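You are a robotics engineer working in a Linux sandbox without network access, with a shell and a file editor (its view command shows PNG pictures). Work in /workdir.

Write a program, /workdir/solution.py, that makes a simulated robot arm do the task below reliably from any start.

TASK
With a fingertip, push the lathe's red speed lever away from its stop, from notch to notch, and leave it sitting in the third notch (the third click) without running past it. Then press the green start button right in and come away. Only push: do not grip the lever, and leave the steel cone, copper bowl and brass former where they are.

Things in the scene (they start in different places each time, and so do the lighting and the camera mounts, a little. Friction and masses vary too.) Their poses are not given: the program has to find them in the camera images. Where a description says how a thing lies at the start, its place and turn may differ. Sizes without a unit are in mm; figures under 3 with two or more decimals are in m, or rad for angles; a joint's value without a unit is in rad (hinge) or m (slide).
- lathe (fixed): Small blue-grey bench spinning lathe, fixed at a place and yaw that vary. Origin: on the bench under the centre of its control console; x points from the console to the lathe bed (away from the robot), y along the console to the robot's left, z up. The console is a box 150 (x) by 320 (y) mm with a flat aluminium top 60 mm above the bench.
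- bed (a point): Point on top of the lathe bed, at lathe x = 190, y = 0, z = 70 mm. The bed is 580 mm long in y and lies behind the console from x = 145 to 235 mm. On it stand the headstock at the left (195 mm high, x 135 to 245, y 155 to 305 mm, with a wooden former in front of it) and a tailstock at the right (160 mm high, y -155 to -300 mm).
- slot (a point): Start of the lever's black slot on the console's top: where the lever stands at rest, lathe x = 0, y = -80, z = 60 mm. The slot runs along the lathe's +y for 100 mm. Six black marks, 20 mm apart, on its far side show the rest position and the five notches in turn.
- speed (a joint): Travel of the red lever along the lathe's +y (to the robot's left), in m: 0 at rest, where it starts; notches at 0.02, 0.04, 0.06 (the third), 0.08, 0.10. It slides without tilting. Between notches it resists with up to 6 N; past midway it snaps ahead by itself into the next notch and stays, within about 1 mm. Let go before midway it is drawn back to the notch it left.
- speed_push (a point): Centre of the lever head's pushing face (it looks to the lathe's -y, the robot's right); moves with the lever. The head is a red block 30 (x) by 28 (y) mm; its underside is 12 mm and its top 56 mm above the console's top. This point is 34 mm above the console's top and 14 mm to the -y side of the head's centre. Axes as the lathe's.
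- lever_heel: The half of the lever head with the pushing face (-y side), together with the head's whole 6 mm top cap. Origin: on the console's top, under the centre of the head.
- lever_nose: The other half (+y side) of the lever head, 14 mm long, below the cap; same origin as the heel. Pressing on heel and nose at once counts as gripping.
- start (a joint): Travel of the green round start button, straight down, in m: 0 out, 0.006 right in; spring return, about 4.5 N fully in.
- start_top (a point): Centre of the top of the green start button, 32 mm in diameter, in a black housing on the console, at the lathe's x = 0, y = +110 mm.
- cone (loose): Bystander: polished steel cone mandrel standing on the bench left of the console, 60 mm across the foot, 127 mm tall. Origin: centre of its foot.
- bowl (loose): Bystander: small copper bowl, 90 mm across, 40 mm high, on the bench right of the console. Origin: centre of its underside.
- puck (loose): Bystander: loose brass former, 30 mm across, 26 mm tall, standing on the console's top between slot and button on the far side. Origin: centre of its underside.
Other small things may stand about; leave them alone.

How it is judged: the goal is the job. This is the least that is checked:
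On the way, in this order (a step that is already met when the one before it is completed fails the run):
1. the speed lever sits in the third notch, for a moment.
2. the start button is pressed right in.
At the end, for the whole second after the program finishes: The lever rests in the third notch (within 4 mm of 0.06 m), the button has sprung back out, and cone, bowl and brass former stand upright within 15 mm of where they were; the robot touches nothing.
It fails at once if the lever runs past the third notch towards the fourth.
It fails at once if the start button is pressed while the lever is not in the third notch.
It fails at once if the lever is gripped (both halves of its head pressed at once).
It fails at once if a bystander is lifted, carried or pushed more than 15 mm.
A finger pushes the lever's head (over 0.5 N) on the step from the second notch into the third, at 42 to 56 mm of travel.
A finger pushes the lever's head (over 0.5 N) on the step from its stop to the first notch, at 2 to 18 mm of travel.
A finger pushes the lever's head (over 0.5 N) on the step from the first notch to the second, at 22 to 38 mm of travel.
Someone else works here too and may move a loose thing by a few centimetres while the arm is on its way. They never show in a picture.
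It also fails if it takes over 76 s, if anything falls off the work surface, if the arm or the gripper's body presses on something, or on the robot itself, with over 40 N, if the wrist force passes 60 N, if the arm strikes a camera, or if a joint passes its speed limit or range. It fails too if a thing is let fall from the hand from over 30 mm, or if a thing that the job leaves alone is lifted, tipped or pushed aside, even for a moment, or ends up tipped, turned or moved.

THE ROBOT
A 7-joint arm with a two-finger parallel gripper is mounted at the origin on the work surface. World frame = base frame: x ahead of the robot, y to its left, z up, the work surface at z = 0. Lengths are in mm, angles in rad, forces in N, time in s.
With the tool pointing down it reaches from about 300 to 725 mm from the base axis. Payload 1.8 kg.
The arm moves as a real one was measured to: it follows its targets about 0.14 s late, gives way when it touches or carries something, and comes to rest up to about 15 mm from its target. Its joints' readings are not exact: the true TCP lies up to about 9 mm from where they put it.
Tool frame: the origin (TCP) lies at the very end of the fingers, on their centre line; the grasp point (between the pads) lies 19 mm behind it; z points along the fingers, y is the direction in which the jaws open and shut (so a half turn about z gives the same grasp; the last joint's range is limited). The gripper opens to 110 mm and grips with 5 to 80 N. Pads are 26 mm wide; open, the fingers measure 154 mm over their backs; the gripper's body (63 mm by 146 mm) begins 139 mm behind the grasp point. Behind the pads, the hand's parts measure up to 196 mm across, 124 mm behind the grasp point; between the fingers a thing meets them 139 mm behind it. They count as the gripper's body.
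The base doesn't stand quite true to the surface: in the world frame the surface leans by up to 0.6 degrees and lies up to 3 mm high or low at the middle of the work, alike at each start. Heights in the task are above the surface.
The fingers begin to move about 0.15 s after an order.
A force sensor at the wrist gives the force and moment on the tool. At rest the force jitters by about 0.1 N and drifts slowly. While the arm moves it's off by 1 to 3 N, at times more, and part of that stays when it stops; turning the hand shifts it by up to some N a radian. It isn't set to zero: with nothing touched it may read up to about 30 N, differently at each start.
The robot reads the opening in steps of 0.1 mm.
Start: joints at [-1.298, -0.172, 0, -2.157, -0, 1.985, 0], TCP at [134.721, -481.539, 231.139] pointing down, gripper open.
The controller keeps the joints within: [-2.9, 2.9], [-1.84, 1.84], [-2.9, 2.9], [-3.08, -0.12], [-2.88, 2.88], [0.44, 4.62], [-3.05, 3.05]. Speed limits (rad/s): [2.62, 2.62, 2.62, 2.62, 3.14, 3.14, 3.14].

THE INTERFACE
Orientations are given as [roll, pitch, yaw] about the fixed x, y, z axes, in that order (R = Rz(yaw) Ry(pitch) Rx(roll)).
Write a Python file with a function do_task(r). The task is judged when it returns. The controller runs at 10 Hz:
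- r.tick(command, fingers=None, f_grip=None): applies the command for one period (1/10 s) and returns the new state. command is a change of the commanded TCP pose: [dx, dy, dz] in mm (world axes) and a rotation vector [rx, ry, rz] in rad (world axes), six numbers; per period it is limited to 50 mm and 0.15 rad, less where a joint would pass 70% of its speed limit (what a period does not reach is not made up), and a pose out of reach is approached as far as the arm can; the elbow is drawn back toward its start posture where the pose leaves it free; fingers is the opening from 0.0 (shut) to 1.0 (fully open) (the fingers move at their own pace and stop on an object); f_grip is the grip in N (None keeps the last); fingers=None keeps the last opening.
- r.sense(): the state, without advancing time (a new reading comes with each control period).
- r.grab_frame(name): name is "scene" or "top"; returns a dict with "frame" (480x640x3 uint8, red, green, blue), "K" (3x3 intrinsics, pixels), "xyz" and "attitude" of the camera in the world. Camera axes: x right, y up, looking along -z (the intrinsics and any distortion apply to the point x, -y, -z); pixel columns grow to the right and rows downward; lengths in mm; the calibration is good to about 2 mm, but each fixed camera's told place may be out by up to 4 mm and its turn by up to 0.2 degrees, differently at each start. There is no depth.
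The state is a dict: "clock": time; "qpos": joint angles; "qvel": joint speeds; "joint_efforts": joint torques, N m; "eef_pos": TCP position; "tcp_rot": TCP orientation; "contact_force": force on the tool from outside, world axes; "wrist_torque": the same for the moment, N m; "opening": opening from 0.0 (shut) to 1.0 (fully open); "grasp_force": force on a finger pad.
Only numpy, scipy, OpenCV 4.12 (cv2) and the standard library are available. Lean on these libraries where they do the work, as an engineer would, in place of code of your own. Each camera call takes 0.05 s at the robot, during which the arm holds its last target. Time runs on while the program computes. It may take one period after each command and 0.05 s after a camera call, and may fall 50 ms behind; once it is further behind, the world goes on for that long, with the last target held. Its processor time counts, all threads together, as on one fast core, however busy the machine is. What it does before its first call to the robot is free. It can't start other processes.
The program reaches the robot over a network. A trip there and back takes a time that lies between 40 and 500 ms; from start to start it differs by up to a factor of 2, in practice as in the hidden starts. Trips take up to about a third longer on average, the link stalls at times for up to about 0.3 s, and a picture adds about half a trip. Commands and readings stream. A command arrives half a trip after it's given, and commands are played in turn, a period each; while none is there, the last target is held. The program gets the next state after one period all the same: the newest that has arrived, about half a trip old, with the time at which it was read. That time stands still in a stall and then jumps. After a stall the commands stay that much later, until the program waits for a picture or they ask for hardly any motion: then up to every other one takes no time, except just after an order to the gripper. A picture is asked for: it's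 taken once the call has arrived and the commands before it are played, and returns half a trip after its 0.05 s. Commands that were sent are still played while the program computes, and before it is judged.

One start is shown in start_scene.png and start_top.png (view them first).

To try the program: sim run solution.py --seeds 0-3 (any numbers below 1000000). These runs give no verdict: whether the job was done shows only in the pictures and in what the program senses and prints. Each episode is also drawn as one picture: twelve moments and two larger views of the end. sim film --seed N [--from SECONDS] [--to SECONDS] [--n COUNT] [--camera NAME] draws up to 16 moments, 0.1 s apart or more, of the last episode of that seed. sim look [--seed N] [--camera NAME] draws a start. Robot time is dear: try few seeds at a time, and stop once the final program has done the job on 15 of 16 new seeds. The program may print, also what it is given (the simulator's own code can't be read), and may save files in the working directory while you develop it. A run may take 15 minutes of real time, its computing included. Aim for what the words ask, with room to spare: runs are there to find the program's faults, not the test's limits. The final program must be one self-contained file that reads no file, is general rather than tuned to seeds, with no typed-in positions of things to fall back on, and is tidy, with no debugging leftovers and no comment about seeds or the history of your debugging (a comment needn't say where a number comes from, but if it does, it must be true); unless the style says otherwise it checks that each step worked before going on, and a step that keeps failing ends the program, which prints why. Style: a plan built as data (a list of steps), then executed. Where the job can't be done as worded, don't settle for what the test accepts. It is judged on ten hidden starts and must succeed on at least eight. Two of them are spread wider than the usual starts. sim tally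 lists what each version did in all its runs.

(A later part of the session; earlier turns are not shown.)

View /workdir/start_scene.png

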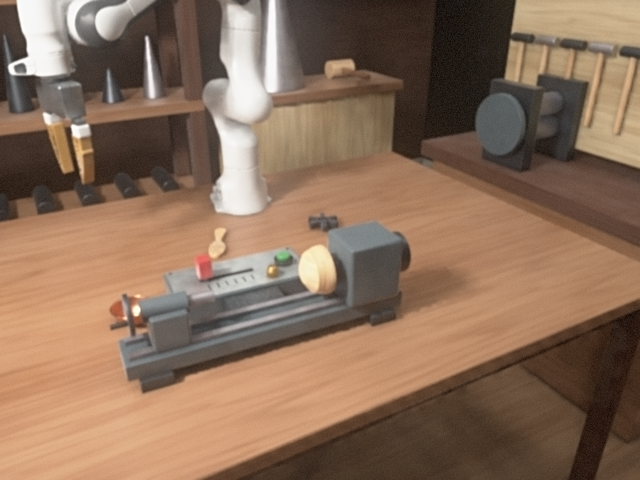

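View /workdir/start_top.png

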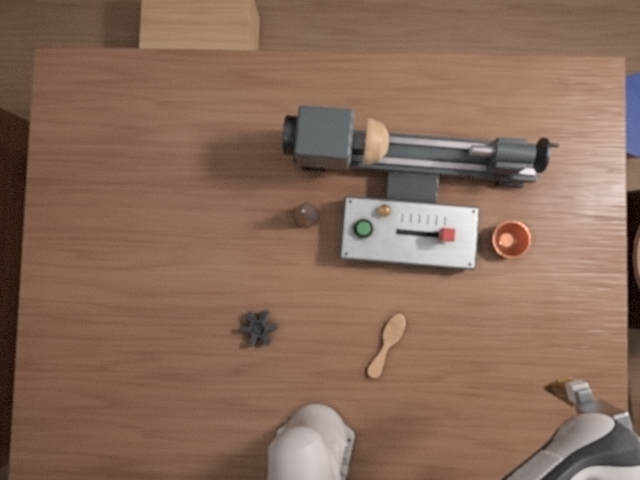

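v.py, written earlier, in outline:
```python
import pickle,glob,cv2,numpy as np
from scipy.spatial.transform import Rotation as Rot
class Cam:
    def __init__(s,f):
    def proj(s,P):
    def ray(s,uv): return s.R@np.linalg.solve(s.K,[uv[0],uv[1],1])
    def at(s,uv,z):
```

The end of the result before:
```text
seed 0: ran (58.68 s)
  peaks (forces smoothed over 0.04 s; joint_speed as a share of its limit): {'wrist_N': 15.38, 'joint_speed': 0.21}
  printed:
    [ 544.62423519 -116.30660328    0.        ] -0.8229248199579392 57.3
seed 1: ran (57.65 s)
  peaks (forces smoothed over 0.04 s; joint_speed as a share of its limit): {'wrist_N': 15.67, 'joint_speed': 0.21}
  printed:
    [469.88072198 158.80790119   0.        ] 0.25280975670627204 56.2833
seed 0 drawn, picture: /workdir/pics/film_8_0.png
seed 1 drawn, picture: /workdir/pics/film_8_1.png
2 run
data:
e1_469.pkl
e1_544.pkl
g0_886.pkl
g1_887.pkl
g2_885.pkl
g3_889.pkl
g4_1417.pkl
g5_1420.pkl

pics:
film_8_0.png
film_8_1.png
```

View /workdir/pics/film_8_0.png

```bash
cd /workdir; python3 -c "import matplotlib; print(matplotlib.__version__)"; cat > a1.py <<'E'
from v import *
rows=[];rows2=[]
for f in sorted(glob.glob('data/e1*')):
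    d=pickle.load(open(f,'rb'));row=[]
    for k,n,h in [('a','top',80),('b','top',80),('c','scene',40),('e','scene',40),('f','scene',40),('g','scene',40)]:
        p=d['pics'][k];c=Cam(p[n]);uv=c.proj(p['s']['eef_pos'])
        im=cv2.getRectSubPix(c.im,(2*h,2*h),tuple(uv));im=cv2.resize(im,(560,560),interpolation=cv2.INTER_CUBIC);cv2.circle(im,(280,280),3,(0,0,255),-1)
        print(k,uv,np.linalg.norm(p['s']['eef_pos']-c.c)/c.K[0,0])
        row.append(im)
    rows+=[np.hstack(row[:3]),np.hstack(row[3:])]
    M=np.array([d['ex'],d['ey'],[0,0,1]])
    for l in d['log']:
        if l['tag']: rows2.append(f"{l['tag']} {l['clock']:.2f} cmd {np.round(M@(l['cp']-d['o']),1)} p {np.round(M@(l['eef_pos']-d['o']),1)} F {np.round(M@l['contact_force'],1)} T {np.round(M@l['wrist_torque'],2)} {np.round(l['tcp_rot'],3)}")
    open(f[5:-4]+'.txt','w').write('\n'.join(rows2));rows2=[]
cv2.imwrite('z.png',np.vstack(rows)[...,::-1])
E
python3 a1.py; awk 'NR%2==0' e1_469.txt
```

View /workdir/z.png

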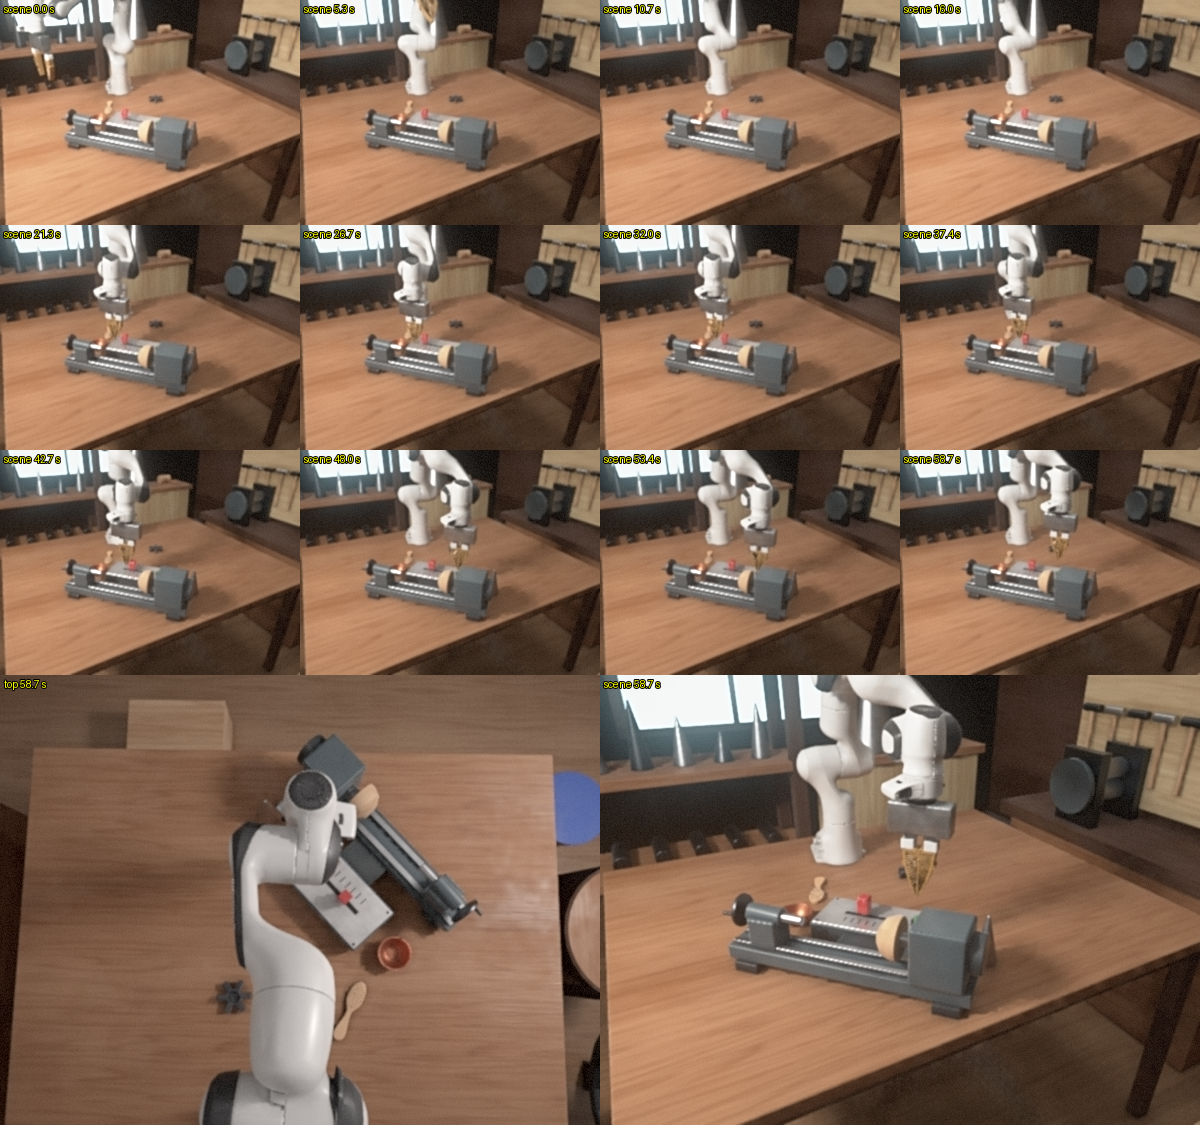

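```text
a [354.44778387  43.85215915] 1.1467749907366018
b [355.31984793  41.14533813] 1.1405468422938696
c [331.04501923 231.79734868] 2.4468998829001385
e [353.87008924 221.81058821] 2.5252518769858256
f [394.21113501 196.74835948] 2.7208173306624714
g [394.22355429 203.01409443] 2.7330689136290283
a [347.79130235  46.99319248] 1.1761507101831465
b [348.4804492  44.3805658] 1.1698057978862155
c [237.01050528 251.75831627] 2.4006343903853335
e [263.07671771 253.04271011] 2.3484881762622014
f [334.29670318 263.17503445] 2.246858930262359
g [333.33419001 269.27208648] 2.2575329299165174
down 18.91 cmd [   0.  -130.   237.8] p [  -2.  -131.2  244.3] F [ 0.3 -3.8 -1.9] T [ 0.09  0.08 -0.05] [ 3.125 -0.006  0.244]
down 19.11 cmd [   0.  -130.   207.2] p [  -2.2 -131.4  238.6] F [-0.4 -3.5 -1.4] T [ 0.08  0.11 -0.05] [3.126e+00 2.000e-03 2.450e-01]
down 19.31 cmd [   0.  -130.   167.5] p [   1.  -131.8  213.7] F [ 0.5 -4.3 -1.2] T [ 0.07  0.06 -0.05] [3.126e+00 1.000e-03 2.460e-01]
down 19.51 cmd [   0.  -130.   127.8] p [   1.4 -131.8  171.7] F [ 0.5 -2.8 -1.8] T [ 0.08  0.07 -0.05] [3.126 0.004 0.246]
down 19.71 cmd [   0.  -130.    97.2] p [   0.2 -131.5  129.8] F [-1.2 -4.5 -1.5] T [ 0.09  0.07 -0.05] [3.126 0.007 0.247]
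down 19.91 cmd [   0. -130.   85.] p [  -0.9 -131.4   98. ] F [ 0.2 -3.3 -2.5] T [ 0.09  0.07 -0.05] [3.127 0.01  0.247]
down 20.11 cmd [   0. -130.   85.] p [  -1.5 -131.5   83.2] F [-0.2 -3.1 -2.9] T [ 0.08  0.06 -0.05] [3.127 0.014 0.247]
down 20.31 cmd [   0. -130.   85.] p [  -1.  -131.6   82.5] F [-0.  -3.4 -2.2] T [ 0.08  0.05 -0.05] [3.127 0.013 0.247]
down 20.51 cmd [   0. -130.   85.] p [  -0.9 -131.6   82.6] F [ 0.2 -3.3 -2.1] T [ 0.08  0.06 -0.06] [3.127 0.013 0.247]
down 20.71 cmd [   0. -130.   85.] p [  -0.9 -131.6   82.6] F [ 0.2 -3.4 -2.2] T [ 0.07  0.06 -0.06] [3.127 0.013 0.247]
down 20.91 cmd [   0. -130.   85.] p [  -0.9 -131.6   82.6] F [-0.1 -3.5 -2. ] T [ 0.08  0.05 -0.05] [3.127 0.013 0.247]
down 21.11 cmd [   0. -130.   85.] p [  -0.9 -131.6   82.6] F [-0.1 -3.5 -2. ] T [ 0.08  0.05 -0.05] [3.127 0.013 0.247]
down 21.31 cmd [   0. -130.   85.] p [  -0.9 -131.6   82.5] F [-0.  -3.6 -1.9] T [ 0.07  0.06 -0.05] [3.127 0.013 0.247]
down 21.82 cmd [   0. -130.   85.] p [  -0.9 -131.6   82.5] F [ 0.  -3.4 -1.9] T [ 0.07  0.06 -0.06] [3.127 0.013 0.247]
touch 22.02 cmd [   0. -130.   85.] p [  -0.9 -131.5   82.5] F [-0.1 -3.4 -1.8] T [ 0.06  0.05 -0.06] [3.127 0.013 0.247]
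touch 22.23 cmd [   0.  -130.    84.3] p [  -0.9 -131.5   82.5] F [ 0.1 -3.6 -1.9] T [ 0.08  0.05 -0.05] [3.127 0.013 0.247]
touch 22.43 cmd [   0.  -130.    82.9] p [  -0.7 -131.6   82.6] F [ 0.  -3.5 -2.1] T [ 0.08  0.06 -0.05] [3.127 0.012 0.247]
touch 22.62 cmd [   0.  -130.    81.5] p [  -0.4 -131.6   82.7] F [-0.3 -3.5 -1.8] T [ 0.08  0.05 -0.06] [3.127 0.011 0.247]
touch 22.82 cmd [   0.  -130.    80.1] p [  -0.2 -131.6   82.7] F [ 0.1 -3.5 -1.7] T [ 0.07  0.05 -0.05] [3.127 0.011 0.247]
touch 23.02 cmd [   0.  -130.    78.7] p [  -0.3 -131.6   82. ] F [-0.1 -3.3 -1.7] T [ 0.08  0.06 -0.05] [3.127 0.01  0.247]
touch 23.23 cmd [   0.  -130.    77.3] p [  -0.6 -131.5   80.8] F [ 0.3 -3.5 -1.8] T [ 0.07  0.06 -0.05] [3.127 0.01  0.247]
touch 23.43 cmd [   0.  -130.    75.9] p [  -0.6 -131.5   79.3] F [ 0.1 -3.2 -1.8] T [ 0.08  0.06 -0.05] [3.127 0.01  0.247]
touch 23.62 cmd [   0.  -130.    74.5] p [  -0.5 -131.5   77.8] F [ 0.  -3.7 -1.7] T [ 0.08  0.06 -0.05] [3.127 0.01  0.247]
touch 23.82 cmd [   0.  -130.    73.1] p [  -0.5 -131.5   76.4] F [ 0.5 -3.8 -1.9] T [ 0.07  0.06 -0.05] [3.127 0.01  0.247]
touch 24.02 cmd [   0.  -130.    71.7] p [  -0.5 -131.5   75.1] F [ 0.3 -3.1 -2. ] T [ 0.08  0.06 -0.06] [3.127 0.01  0.247]
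touch 24.23 cmd [   0.  -130.    70.3] p [  -0.5 -131.5   73.7] F [-0.1 -3.2 -1.7] T [ 0.07  0.07 -0.05] [3.127 0.01  0.247]
touch 24.43 cmd [   0.  -130.    68.9] p [  -0.5 -131.5   72.3] F [ 0.2 -3.6 -2. ] T [ 0.07  0.06 -0.06] [3.127 0.01  0.247]
touch 24.62 cmd [   0.  -130.    67.5] p [  -0.5 -131.5   70.9] F [-0.1 -3.  -2.3] T [ 0.08  0.06 -0.06] [3.127 0.01  0.247]
touch 24.82 cmd [   0.  -130.    66.1] p [  -0.4 -131.5   69.5] F [ 0.1 -3.2 -2. ] T [ 0.07  0.06 -0.05] [3.127 0.01  0.247]
touch 25.02 cmd [   0.  -130.    64.7] p [  -0.4 -131.5   68.1] F [ 0.4 -3.5 -1.7] T [ 0.07  0.06 -0.05] [3.127 0.01  0.247]
touch 25.23 cmd [   0.  -130.    63.3] p [  -0.3 -131.5   67.3] F [-0.6 -3.4 -0.2] T [ 0.1   0.23 -0.05] [3.127 0.01  0.247]
touch 25.43 cmd [   0.  -130.    61.9] p [  -0.3 -131.5   67.2] F [-0.6 -3.1  0.3] T [ 0.1   0.27 -0.06] [3.127 0.009 0.247]
touch 25.62 cmd [   0.  -130.    60.5] p [  -0.3 -131.5   67.1] F [-0.8 -3.3  1.1] T [ 0.11  0.39 -0.07] [3.127 0.009 0.247]
touch 25.82 cmd [   0.  -130.    59.1] p [  -0.3 -131.5   67. ] F [-1.1 -3.3  2.3] T [ 0.13  0.51 -0.05] [3.127 0.009 0.247]
touch 26.02 cmd [   0.  -130.    57.7] p [  -0.3 -131.5   66.9] F [-1.4 -3.   3.2] T [ 0.15  0.63 -0.06] [3.127 0.009 0.247]
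touch 26.23 cmd [   0.  -130.    56.3] p [  -0.3 -131.5   66.8] F [-1.8 -3.   4.3] T [ 0.17  0.75 -0.06] [3.127 0.008 0.247]
touch 26.43 cmd [   0.  -130.    54.9] p [  -0.3 -131.5   66.8] F [-2.2 -3.   5.4] T [ 0.18  0.87 -0.06] [3.127 0.008 0.247]
touch 26.62 cmd [   0.  -130.    53.5] p [  -0.3 -131.5   66.7] F [-2.5 -2.9  6.4] T [ 0.19  1.01 -0.07] [3.127 0.008 0.247]
touch 26.82 cmd [   0.  -130.    53.5] p [  -0.3 -131.5   66.7] F [-2.7 -3.   7. ] T [ 0.2   1.08 -0.07] [3.127 0.008 0.247]
touch 27.02 cmd [   0.  -130.    53.5] p [  -0.3 -131.5   66.6] F [-2.6 -3.   6.9] T [ 0.2   1.09 -0.06] [3.127 0.008 0.247]
touch 27.23 cmd [   0.  -130.    53.5] p [  -0.3 -131.5   66.7] F [-2.6 -3.1  7. ] T [ 0.2   1.08 -0.07] [3.127 0.008 0.247]
touch 27.43 cmd [   0.  -130.    53.5] p [  -0.3 -131.5   66.6] F [-2.6 -2.9  7.1] T [ 0.2   1.08 -0.07] [3.127 0.008 0.247]
touch 27.62 cmd [   0.  -130.    53.5] p [  -0.3 -131.5   66.7] F [-2.7 -3.   7.1] T [ 0.2   1.08 -0.07] [3.127 0.008 0.247]
up 28.14 cmd [   0.  -130.    63.5] p [  -0.3 -131.5   66.6] F [-2.7 -3.2  7.1] T [ 0.2   1.07 -0.07] [3.127 0.008 0.247]
up 28.34 cmd [   0. -130.   92.] p [  -0.  -131.6   67.8] F [ 0.2 -3.6 -2.4] T [ 0.09  0.12 -0.06] [3.127 0.007 0.247]
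up 28.54 cmd [   0. -130.   92.] p [   1.8 -132.    77.3] F [ 0.5 -4.8 -1.2] T [ 0.07  0.07 -0.05] [3.127 0.006 0.247]
up 28.74 cmd [   0. -130.   92.] p [   3.2 -132.2   84.6] F [-0.2 -3.2 -1.5] T [ 0.08  0.09 -0.06] [3.126e+00 1.000e-03 2.470e-01]
up 28.94 cmd [   0. -130.   92.] p [   3.  -132.2   84.8] F [ 0.2 -3.5 -2. ] T [ 0.08  0.09 -0.05] [3.126e+00 1.000e-03 2.470e-01]
up 29.14 cmd [   0. -130.   92.] p [   3.  -132.2   84.8] F [ 0.  -3.4 -2.2] T [ 0.08  0.09 -0.05] [3.126e+00 1.000e-03 2.470e-01]
up 29.34 cmd [   0. -130.   92.] p [   3.  -132.2   84.8] F [-0.  -3.4 -2.3] T [ 0.08  0.09 -0.06] [3.126e+00 1.000e-03 2.470e-01]
up 29.54 cmd [   0. -130.   92.] p [   3.  -132.2   84.8] F [ 0.2 -3.4 -2.1] T [ 0.08  0.09 -0.05] [3.126e+00 1.000e-03 2.470e-01]
up 29.74 cmd [   0. -130.   92.] p [   3.  -132.2   84.8] F [ 0.1 -3.3 -2.3] T [ 0.08  0.08 -0.05] [3.126e+00 1.000e-03 2.470e-01]
push 29.94 cmd [  -0.  -129.2   92. ] p [   3.  -132.2   84.8] F [ 0.1 -3.3 -2.1] T [ 0.08  0.08 -0.05] [3.126e+00 1.000e-03 2.470e-01]
push 30.14 cmd [  -0.  -127.6   92. ] p [   3.  -131.7   84.7] F [-0.  -3.4 -2.1] T [ 0.07  0.08 -0.06] [3.126e+00 1.000e-03 2.480e-01]
push 30.34 cmd [  -0. -126.   92.] p [   3.3 -130.4   84.7] F [ 0.2 -3.4 -2.2] T [ 0.07  0.08 -0.06] [3.126e+00 2.000e-03 2.500e-01]
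push 30.54 cmd [  -0.  -124.4   92. ] p [   3.4 -129.    84.7] F [ 0.2 -3.5 -2.1] T [ 0.08  0.08 -0.05] [3.127e+00 2.000e-03 2.520e-01]
push 30.74 cmd [  -0.  -122.8   92. ] p [   3.6 -127.8   84.7] F [-0.2 -3.3 -2.1] T [ 0.07  0.08 -0.06] [3.127e+00 2.000e-03 2.540e-01]
push 30.94 cmd [  -0.  -121.2   92. ] p [   3.8 -126.5   84.7] F [ 0.1 -3.7 -2.5] T [ 0.07  0.09 -0.06] [3.127e+00 2.000e-03 2.560e-01]
push 31.14 cmd [  -0.  -119.6   92. ] p [   4.  -125.2   84.7] F [-0.2 -3.6 -2.3] T [ 0.07  0.08 -0.05] [3.128e+00 2.000e-03 2.580e-01]
push 31.34 cmd [  -0. -118.   92.] p [   4.2 -124.    84.7] F [-0.3 -3.5 -1.9] T [ 0.08  0.08 -0.06] [3.128e+00 2.000e-03 2.600e-01]
push 31.54 cmd [  -0.  -116.4   92. ] p [   4.3 -122.8   84.7] F [ 0.2 -3.5 -2. ] T [ 0.07  0.08 -0.05] [3.129e+00 2.000e-03 2.620e-01]
push 31.74 cmd [  -0.  -114.8   92. ] p [   4.5 -121.5   84.6] F [-0.2 -3.7 -1.7] T [ 0.07  0.08 -0.05] [3.129e+00 2.000e-03 2.640e-01]
push 31.94 cmd [  -0.  -113.2   92. ] p [   4.7 -120.3   84.6] F [-0.1 -3.3 -2.2] T [ 0.07  0.08 -0.05] [3.13e+00 2.00e-03 2.65e-01]
push 32.14 cmd [  -0.  -111.6   92. ] p [   4.8 -119.1   84.6] F [ 0.1 -3.6 -2.3] T [ 0.06  0.08 -0.05] [3.13e+00 2.00e-03 2.67e-01]
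push 32.34 cmd [  -0. -110.   92.] p [   4.9 -118.8   84.6] F [-0.1 -4.3 -2. ] T [-0.19  0.11 -0.06] [3.13e+00 2.00e-03 2.68e-01]
push 32.54 cmd [  -0.  -108.4   92. ] p [   4.9 -118.6   84.6] F [-0.1 -4.7 -1.8] T [-0.36  0.13 -0.06] [3.13e+00 2.00e-03 2.68e-01]
push 32.73 cmd [  -0.  -106.8   92. ] p [   4.9 -118.4   84.6] F [-0.5 -5.6 -2. ] T [-0.51  0.15 -0.06] [3.13e+00 2.00e-03 2.69e-01]
push 32.94 cmd [  -0.  -105.2   92. ] p [   4.9 -118.    84.6] F [-0.2 -5.7 -1.7] T [-0.68  0.19 -0.04] [3.13e+00 2.00e-03 2.68e-01]
push 33.14 cmd [  -0.  -103.6   92. ] p [   4.9 -117.7   84.6] F [-0.8 -6.4 -1.8] T [-0.85  0.21 -0.04] [3.13e+00 2.00e-03 2.67e-01]
push 33.34 cmd [  -0. -102.   92.] p [   4.9 -117.4   84.6] F [-0.7 -6.9 -1.5] T [-1.    0.25 -0.04] [3.13e+00 3.00e-03 2.66e-01]
push 33.54 cmd [  -0.  -100.4   92. ] p [   4.9 -117.1   84.6] F [-0.9 -7.1 -1.4] T [-1.16  0.3  -0.04] [3.13e+00 3.00e-03 2.65e-01]
push 33.74 cmd [ -0.  -98.8  92. ] p [   4.8 -116.8   84.6] F [-1.  -7.9 -1.6] T [-1.33  0.33 -0.03] [3.13e+00 3.00e-03 2.65e-01]
push 33.94 cmd [ -0.  -97.2  92. ] p [   4.8 -116.4   84.6] F [-1.1 -8.6 -1.8] T [-1.53  0.35 -0.03] [3.13e+00 3.00e-03 2.64e-01]
push 34.14 cmd [ -0.  -95.6  92. ] p [   4.8 -116.    84.6] F [-0.9 -9.6 -1.7] T [-1.74  0.39 -0.02] [3.13e+00 3.00e-03 2.63e-01]
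push 34.34 cmd [ -0. -94.  92.] p [   4.8 -115.6   84.6] F [ -1.4 -10.1  -1.7] T [-1.94  0.42 -0.02] [3.13  0.004 0.262]
push 34.54 cmd [ -0.  -92.4  92. ] p [   4.8 -115.1   84.6] F [ -1.1 -10.6  -1.5] T [-2.13  0.46 -0.  ] [3.13  0.004 0.261]
push 34.74 cmd [ -0.  -90.8  92. ] p [   4.8 -114.6   84.6] F [ -1.4 -11.2  -1.8] T [-2.32  0.48 -0.01] [3.13  0.004 0.26 ]
push 34.94 cmd [ -0.  -89.2  92. ] p [   4.7 -114.1   84.6] F [ -1.4 -12.   -1.7] T [-2.5   0.51  0.  ] [3.13  0.004 0.26 ]
push 35.14 cmd [ -0.  -87.6  92. ] p [   4.7 -113.5   84.6] F [ -1.3 -12.5  -1.7] T [-2.67  0.55  0.01] [3.13  0.005 0.259]
push 35.34 cmd [ -0. -86.  92.] p [   4.7 -112.8   84.6] F [ -1.5 -12.8  -1.8] T [-2.8   0.56  0.02] [3.131 0.005 0.258]
push 35.54 cmd [ -0.  -84.4  92. ] p [   4.7 -111.8   84.6] F [ -1.5 -13.2  -1.8] T [-2.85  0.6   0.02] [3.131 0.005 0.258]
push 35.74 cmd [ -0.  -82.8  92. ] p [   4.7 -110.3   84.6] F [ -1.7 -12.7  -1.9] T [-2.72  0.6   0.02] [3.131 0.006 0.258]
push 35.94 cmd [ -0.  -81.2  92. ] p [   4.6 -106.7   84.6] F [-1.7 -9.4 -0.7] T [-1.69  0.56 -0.  ] [3.131 0.007 0.259]
push 36.14 cmd [ -0.  -79.6  92. ] p [  4.9 -98.1  84.8] F [-1.6 -8.3 -1.5] T [-1.57  0.54 -0.01] [3.131 0.009 0.264]
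push 36.34 cmd [ -0. -78.  92.] p [  4.8 -96.4  84.8] F [-1.4 -8.3 -1.5] T [-1.42  0.49 -0.01] [3.131 0.009 0.264]
push 36.54 cmd [ -0.  -76.4  92. ] p [  4.8 -95.9  84.8] F [-1.6 -8.8 -1.4] T [-1.62  0.51 -0.02] [3.131 0.009 0.264]
push 36.74 cmd [ -0.  -74.8  92. ] p [  4.8 -95.4  84.8] F [-1.4 -9.9 -1.6] T [-1.83  0.52 -0.  ] [3.131 0.009 0.263]
push 36.94 cmd [ -0.  -73.2  92. ] p [  4.8 -95.   84.8] F [ -1.7 -10.1  -1.5] T [-2.04  0.53 -0.  ] [3.131 0.009 0.262]
push 37.14 cmd [ -0.  -71.6  92. ] p [  4.7 -94.5  84.8] F [ -1.4 -11.1  -1.6] T [-2.24  0.53  0.01] [3.131 0.009 0.261]
push 37.34 cmd [ -0. -70.  92.] p [  4.7 -94.   84.8] F [ -1.3 -11.3  -1.8] T [-2.43  0.53  0.01] [3.131 0.009 0.26 ]
push 37.54 cmd [ -0.  -68.4  92. ] p [  4.7 -93.4  84.8] F [ -1.4 -12.2  -1.9] T [-2.61  0.55  0.02] [3.131 0.009 0.259]
push 37.74 cmd [ -0.  -66.8  92. ] p [  4.7 -92.7  84.8] F [ -1.5 -12.7  -2. ] T [-2.75  0.56  0.02] [3.131 0.009 0.259]
push 37.94 cmd [ -0.  -65.2  92. ] p [  4.7 -91.8  84.8] F [ -1.8 -12.7  -1.5] T [-2.86  0.57  0.03] [3.131 0.009 0.258]
push 38.14 cmd [ -0.  -63.6  92. ] p [  4.7 -90.6  84.8] F [ -1.8 -12.9  -1.4] T [-2.82  0.57  0.02] [3.131 0.009 0.258]
push 38.34 cmd [ -0. -62.  92.] p [  4.7 -88.   84.8] F [ -1.6 -11.3  -1.3] T [-2.25  0.58  0.02] [3.131 0.009 0.259]
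push 38.54 cmd [ -0.  -60.4  92. ] p [  4.8 -80.6  84.8] F [-0.4 -6.8 -1.1] T [-1.1   0.59 -0.  ] [3.131 0.009 0.263]
push 38.74 cmd [ -0.  -58.8  92. ] p [  4.8 -76.4  84.9] F [-1.5 -8.2 -1.2] T [-1.35  0.5  -0.01] [3.131 0.01  0.264]
push 38.94 cmd [ -0.  -57.2  92. ] p [  4.8 -75.8  84.9] F [-1.7 -8.4 -1.1] T [-1.52  0.54 -0.  ] [3.131 0.01  0.264]
push 39.14 cmd [ -0.  -55.6  92. ] p [  4.8 -75.4  84.9] F [-1.8 -9.3 -1.3] T [-1.74  0.54  0.  ] [3.131 0.01  0.263]
push 39.34 cmd [ -0. -54.  92.] p [  4.7 -74.9  84.9] F [-1.4 -9.8 -1.4] T [-1.94  0.56  0.  ] [3.131 0.01  0.262]
push 39.54 cmd [ -0.  -52.4  92. ] p [  4.7 -74.5  84.9] F [ -1.6 -10.6  -1.3] T [-2.14  0.57  0.01] [3.131 0.01  0.261]
push 39.74 cmd [ -0.  -50.8  92. ] p [  4.7 -74.   84.9] F [ -1.7 -11.1  -1.2] T [-2.34  0.58  0.02] [3.131 0.01  0.261]
push 39.85 cmd [ -0.  -49.2  92. ] p [  4.7 -73.7  84.9] F [ -1.7 -11.5  -1.5] T [-2.44  0.59  0.02] [3.131 0.01  0.26 ]
push 40.14 cmd [ -0.  -47.6  92. ] p [  4.7 -72.9  84.9] F [ -1.8 -12.   -1.5] T [-2.61  0.6   0.02] [3.131 0.01  0.259]
push 40.34 cmd [ -0. -46.  92.] p [  4.7 -72.3  84.9] F [ -1.7 -12.7  -1.2] T [-2.76  0.61  0.03] [3.131 0.01  0.259]
push 40.54 cmd [ -0.  -44.4  92. ] p [  4.6 -71.4  84.9] F [ -1.8 -12.7  -1.7] T [-2.85  0.62  0.04] [3.131 0.01  0.258]
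push 40.74 cmd [ -0.  -42.8  92. ] p [  4.6 -70.   84.9] F [ -1.6 -12.7  -1.5] T [-2.77  0.63  0.03] [3.13  0.01  0.258]
hold 40.94 cmd [ -0. -42.  92.] p [  4.6 -67.   84.9] F [ -2.  -10.5  -0.4] T [-1.98  0.62  0.02] [3.13  0.01  0.259]
hold 41.14 cmd [ -0. -42.  92.] p [  4.9 -58.9  85. ] F [-1.4 -7.4 -0.9] T [-1.27  0.58 -0.  ] [3.13  0.01  0.264]
hold 41.34 cmd [ -0. -42.  92.] p [  4.8 -56.5  85. ] F [-1.2 -7.2 -1. ] T [-1.05  0.49 -0.01] [3.13  0.01  0.266]
hold 41.54 cmd [ -0. -42.  92.] p [  4.9 -56.4  85. ] F [-1.6 -7.1 -0.9] T [-1.07  0.49 -0.02] [3.13  0.01  0.266]
hold 41.74 cmd [ -0. -42.  92.] p [  4.9 -56.3  85. ] F [-1.5 -7.4 -1.1] T [-1.09  0.5  -0.02] [3.13  0.01  0.266]
hold 42.34 cmd [ -0. -42.  92.] p [  4.9 -56.2  85. ] F [-1.5 -7.4 -0.9] T [-1.11  0.5  -0.02] [3.13  0.01  0.266]
back 42.54 cmd [ -0.  -53.1  92. ] p [  4.8 -56.3  85. ] F [-1.4 -6.6 -0.8] T [-0.99  0.49 -0.02] [3.13  0.01  0.266]
back 42.74 cmd [ -0. -57.  92.] p [  4.8 -57.8  85. ] F [ 0.1 -2.8 -1.4] T [ 0.11  0.05 -0.06] [3.13  0.01  0.263]
back 42.94 cmd [ -0. -57.  92.] p [  4.7 -60.4  85. ] F [-0.1 -3.4 -2. ] T [ 0.05  0.06 -0.06] [3.13  0.01  0.258]
back 43.14 cmd [ -0. -57.  92.] p [  4.7 -60.7  85. ] F [-0.  -3.2 -1.9] T [ 0.07  0.07 -0.05] [3.13  0.01  0.257]
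back 43.34 cmd [ -0. -57. 122.] p [  5.  -60.7  85.7] F [-0.2 -3.1 -2.4] T [ 0.08  0.04 -0.05] [3.13  0.009 0.257]
back 43.54 cmd [ -0. -57. 152.] p [  2.7 -60.9 103.7] F [-2.4 -1.8 -3.3] T [ 0.08  0.09 -0.06] [3.13  0.014 0.257]
back 43.74 cmd [ -0.  -44.6 151.9] p [  4.7 -61.4 140.6] F [-0.8 -3.   0.3] T [ 0.05  0.04 -0.05] [3.128e+00 2.000e-03 2.560e-01]
back 43.94 cmd [ -0.  -13.7 151.5] p [  4.8 -53.6 150.4] F [-0.  -4.5 -1.3] T [-0.07  0.09 -0.06] [ 3.13  -0.006  0.263]
back 44.14 cmd [ -0.   26.5 151. ] p [  4.5 -23.5 150.2] F [-0.1 -4.2 -2. ] T [-0.01  0.07 -0.05] [ 3.131 -0.005  0.266]
back 44.34 cmd [ -0.   66.7 150.5] p [  1.5  19.2 150. ] F [ 0.5 -3.6 -1.9] T [ 0.08  0.08 -0.06] [ 3.131 -0.006  0.269]
back 44.54 cmd [ -0.   97.6 150.1] p [ -3.5  59.3 149.2] F [ 0.1 -3.1 -0.5] T [ 0.12  0.13 -0.06] [ 3.129 -0.006  0.27 ]
back 44.74 cmd [  0. 110. 150.] p [ -4.4  90.  148.9] F [-0.  -2.7 -2.3] T [ 0.18  0.12 -0.05] [ 3.13  -0.008  0.271]
back 44.94 cmd [  0.  110.  116.7] p [ -3.8 103.9 146.8] F [ 0.  -2.9 -1.6] T [ 0.16  0.1  -0.06] [ 3.132 -0.006  0.271]
back 45.14 cmd [  0. 110. 105.] p [  0.2 106.5 127.5] F [ 0.3 -2.6 -0.5] T [ 0.07  0.06 -0.06] [ 3.137 -0.005  0.269]
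back 45.34 cmd [  0. 110. 105.] p [ -0.5 106.5 102.9] F [ 0.  -3.5 -2.8] T [ 0.07  0.04 -0.05] [3.14  0.01  0.267]
back 45.54 cmd [  0. 110. 105.] p [ -0.5 106.7 100. ] F [ 0.1 -3.5 -1.7] T [ 0.05  0.06 -0.06] [3.14  0.012 0.267]
back 45.74 cmd [  0. 110. 105.] p [ -0.4 107.1 100. ] F [ 0.  -3.7 -1.9] T [ 0.06  0.05 -0.06] [3.14  0.011 0.267]
back 45.94 cmd [  0. 110. 105.] p [ -0.4 107.1 100. ] F [ 0.  -3.6 -1.6] T [ 0.06  0.06 -0.05] [3.14  0.011 0.267]
back 46.45 cmd [  0. 110. 105.] p [ -0.4 107.  100. ] F [-0.4 -3.5 -1.8] T [ 0.05  0.06 -0.05] [3.14  0.011 0.267]
press 46.65 cmd [  0. 110. 105.] p [ -0.4 106.9 100. ] F [-0.1 -3.7 -2. ] T [ 0.05  0.05 -0.06] [3.14  0.011 0.267]
press 46.85 cmd [  0.  110.  104.3] p [ -0.3 106.9  99.9] F [-0.2 -3.5 -2. ] T [ 0.06  0.07 -0.06] [3.14  0.011 0.267]
press 47.05 cmd [  0.  110.  102.9] p [ -0.2 106.9 100. ] F [-0.1 -3.5 -1.9] T [ 0.06  0.06 -0.05] [3.139 0.011 0.267]
press 47.25 cmd [  0.  110.  101.5] p [1.00e-01 1.07e+02 1.00e+02] F [-0.1 -3.2 -1.9] T [ 0.05  0.07 -0.06] [3.14  0.01  0.267]
press 47.45 cmd [  0.  110.  100.1] p [  0.4 107.  100.1] F [-0.2 -3.5 -1.7] T [ 0.05  0.06 -0.06] [3.14  0.009 0.267]
press 47.65 cmd [  0.  110.   98.7] p [  0.7 107.1 100.2] F [-0.1 -3.5 -1.7] T [ 0.06  0.07 -0.05] [3.14  0.008 0.267]
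press 47.85 cmd [  0.  110.   97.3] p [  0.9 107.1 100.1] F [ 0.1 -3.5 -1.6] T [ 0.06  0.06 -0.06] [3.14  0.007 0.267]
press 48.05 cmd [  0.  110.   95.9] p [  0.7 107.   99.1] F [ 0.3 -3.9 -1.4] T [ 0.06  0.07 -0.05] [3.14  0.007 0.267]
press 48.25 cmd [  0.  110.   94.5] p [  0.5 107.   97.7] F [-0.1 -3.5 -1.6] T [ 0.05  0.07 -0.04] [3.14  0.007 0.267]
press 48.45 cmd [  0.  110.   93.1] p [  0.6 107.   96.2] F [-0.1 -3.6 -1.6] T [ 0.06  0.07 -0.05] [3.14  0.007 0.267]
press 48.65 cmd [  0.  110.   91.7] p [  0.6 107.   94.8] F [-0.2 -3.5 -1.9] T [ 0.06  0.07 -0.05] [3.14  0.007 0.267]
press 48.85 cmd [  0.  110.   90.3] p [  0.6 107.   93.4] F [ 0.1 -3.5 -1.6] T [ 0.06  0.06 -0.06] [3.14  0.007 0.267]
press 49.05 cmd [  0.  110.   88.9] p [  0.6 107.   92. ] F [ 0.3 -3.6 -1.5] T [ 0.05  0.07 -0.06] [3.14  0.007 0.267]
press 49.25 cmd [  0.  110.   87.5] p [  0.6 107.   90.6] F [ 0.1 -3.6 -1.6] T [ 0.05  0.07 -0.05] [3.14  0.007 0.267]
press 49.45 cmd [  0.  110.   86.1] p [  0.7 107.   89.2] F [-0.2 -3.6 -1.4] T [ 0.05  0.09 -0.05] [3.14  0.007 0.267]
press 49.65 cmd [  0.  110.   84.7] p [  0.7 107.1  89. ] F [-0.5 -3.5 -0.7] T [ 0.01  0.2  -0.06] [3.14  0.007 0.267]
press 49.85 cmd [  0.  110.   83.3] p [  0.7 107.1  88.5] F [-0.4 -3.7 -0.3] T [ 0.02  0.2  -0.05] [3.14  0.006 0.267]
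press 50.05 cmd [  0.  110.   81.9] p [  0.7 107.   87.7] F [-0.5 -3.7  0.2] T [ 0.01  0.24 -0.05] [3.14  0.006 0.267]
press 50.25 cmd [  0.  110.   80.5] p [  0.7 107.1  86.9] F [-0.3 -3.6  0.6] T [ 0.    0.28 -0.05] [3.14  0.005 0.267]
press 50.45 cmd [  0.  110.   79.1] p [  0.8 107.1  86.1] F [-0.8 -3.5  1. ] T [-0.01  0.32 -0.06] [3.14  0.005 0.267]
press 50.65 cmd [  0.  110.   77.7] p [  0.8 107.1  85.3] F [-0.7 -3.7  1.7] T [-0.01  0.35 -0.06] [3.14  0.005 0.267]
press 50.85 cmd [  0.  110.   76.3] p [  0.8 107.1  84.5] F [-0.6 -3.7  1.9] T [-0.03  0.39 -0.05] [3.14  0.004 0.267]
press 51.05 cmd [  0.  110.   74.9] p [  0.8 107.1  83.8] F [-1.  -3.6  2.3] T [-0.04  0.43 -0.06] [3.14  0.004 0.267]
press 51.25 cmd [  0.  110.   73.5] p [  0.8 107.1  83. ] F [-1.2 -3.8  2.3] T [-0.05  0.47 -0.06] [3.141 0.004 0.267]
press 51.45 cmd [  0.  110.   72.1] p [  0.8 107.1  82.6] F [-1.4 -4.   3.9] T [-0.09  0.62 -0.06] [3.141 0.004 0.267]
press 51.65 cmd [  0.  110.   70.7] p [  0.8 107.1  82.6] F [-1.9 -3.7  4.6] T [-0.11  0.71 -0.06] [3.141e+00 3.000e-03 2.670e-01]
press 51.85 cmd [  0.  110.   69.3] p [  0.9 107.1  82.5] F [-2.  -4.1  5.7] T [-0.15  0.82 -0.06] [3.141e+00 3.000e-03 2.670e-01]
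press 52.05 cmd [  0.  110.   67.9] p [  0.9 107.1  82.4] F [-2.4 -3.9  6.6] T [-0.17  0.93 -0.05] [3.141e+00 3.000e-03 2.670e-01]
press 52.25 cmd [  0.  110.   66.5] p [  0.9 107.1  82.3] F [-2.8 -3.9  7.6] T [-0.21  1.04 -0.06] [3.141e+00 3.000e-03 2.670e-01]
press 52.45 cmd [  0.  110.   65.1] p [  0.9 107.1  82.2] F [-2.8 -4.2  8.7] T [-0.24  1.15 -0.06] [3.141e+00 2.000e-03 2.670e-01]
press 52.65 cmd [  0.  110.   63.7] p [  0.9 107.1  82.2] F [-3.5 -4.4  9.5] T [-0.27  1.27 -0.06] [3.141e+00 2.000e-03 2.670e-01]
press 52.85 cmd [  0.  110.   62.3] p [  0.9 107.1  82.1] F [-3.7 -4.3 10.7] T [-0.3   1.38 -0.06] [3.141e+00 2.000e-03 2.670e-01]
press 53.05 cmd [  0.  110.   60.9] p [  0.9 107.1  82. ] F [-4.1 -4.3 11.6] T [-0.33  1.5  -0.06] [3.141e+00 2.000e-03 2.670e-01]
press 53.25 cmd [  0.  110.   59.5] p [  1.  107.1  81.9] F [-4.3 -4.3 12.7] T [-0.36  1.6  -0.05] [3.141e+00 2.000e-03 2.670e-01]
press 53.45 cmd [  0.  110.   59.5] p [  1.  107.1  81.9] F [-4.5 -4.6 13.4] T [-0.38  1.68 -0.06] [3.141e+00 1.000e-03 2.670e-01]
press 53.65 cmd [  0.  110.   59.5] p [  1.  107.1  81.9] F [-4.6 -4.4 13.3] T [-0.38  1.69 -0.05] [3.141e+00 1.000e-03 2.670e-01]
press 53.85 cmd [  0.  110.   59.5] p [  1.  107.1  81.9] F [-4.4 -4.5 13. ] T [-0.38  1.68 -0.05] [3.141e+00 1.000e-03 2.670e-01]
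press 54.05 cmd [  0.  110.   59.5] p [  1.  107.1  81.9] F [-4.7 -4.5 13.3] T [-0.37  1.69 -0.06] [3.141e+00 1.000e-03 2.670e-01]
press 54.25 cmd [  0.  110.   59.5] p [  1.  107.1  81.9] F [-4.7 -4.5 13.3] T [-0.38  1.68 -0.06] [3.141e+00 1.000e-03 2.670e-01]
end 54.77 cmd [  0. 110.  65.] p [  1.  107.1  81.9] F [-4.5 -4.7 13.2] T [-0.38  1.68 -0.06] [3.141e+00 1.000e-03 2.670e-01]
end 54.97 cmd [  0.  110.   98.9] p [  1.  107.1  82.4] F [-3.7 -4.3  6.8] T [-0.26  1.35 -0.05] [3.141e+00 1.000e-03 2.670e-01]
end 55.17 cmd [  0.  110.  139.7] p [  0.9 107.1  90.6] F [-1.  -3.4 -3.8] T [ 0.05  0.1  -0.06] [3.139 0.006 0.268]
end 55.37 cmd [  0.  110.  159.5] p [  4.  107.5 123. ] F [ 0.1 -2.8 -2.1] T [ 0.07  0.04 -0.04] [3.138 0.007 0.267]
end 55.57 cmd [  0.  110.  159.5] p [  5.8 107.8 152.9] F [ 0.4 -2.7 -0.4] T [ 0.05  0.07 -0.05] [ 3.14  -0.004  0.267]
end 55.77 cmd [  0.  110.  159.5] p [  4.9 107.6 156.8] F [-0.3 -3.6 -1.6] T [ 0.06  0.09 -0.06] [ 3.14  -0.005  0.267]
end 56.28 cmd [  0.  110.  159.5] p [  4.7 107.5 156.7] F [ 0.1 -3.4 -1.9] T [ 0.06  0.09 -0.05] [ 3.14  -0.004  0.267]
Traceback (most recent call last):
  File "<string>", line 1, in <module>
    import matplotlib; print(matplotlib.__version__)
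    ^^^^^^^^^^^^^^^^^
ModuleNotFoundError: No module named 'matplotlib'
```

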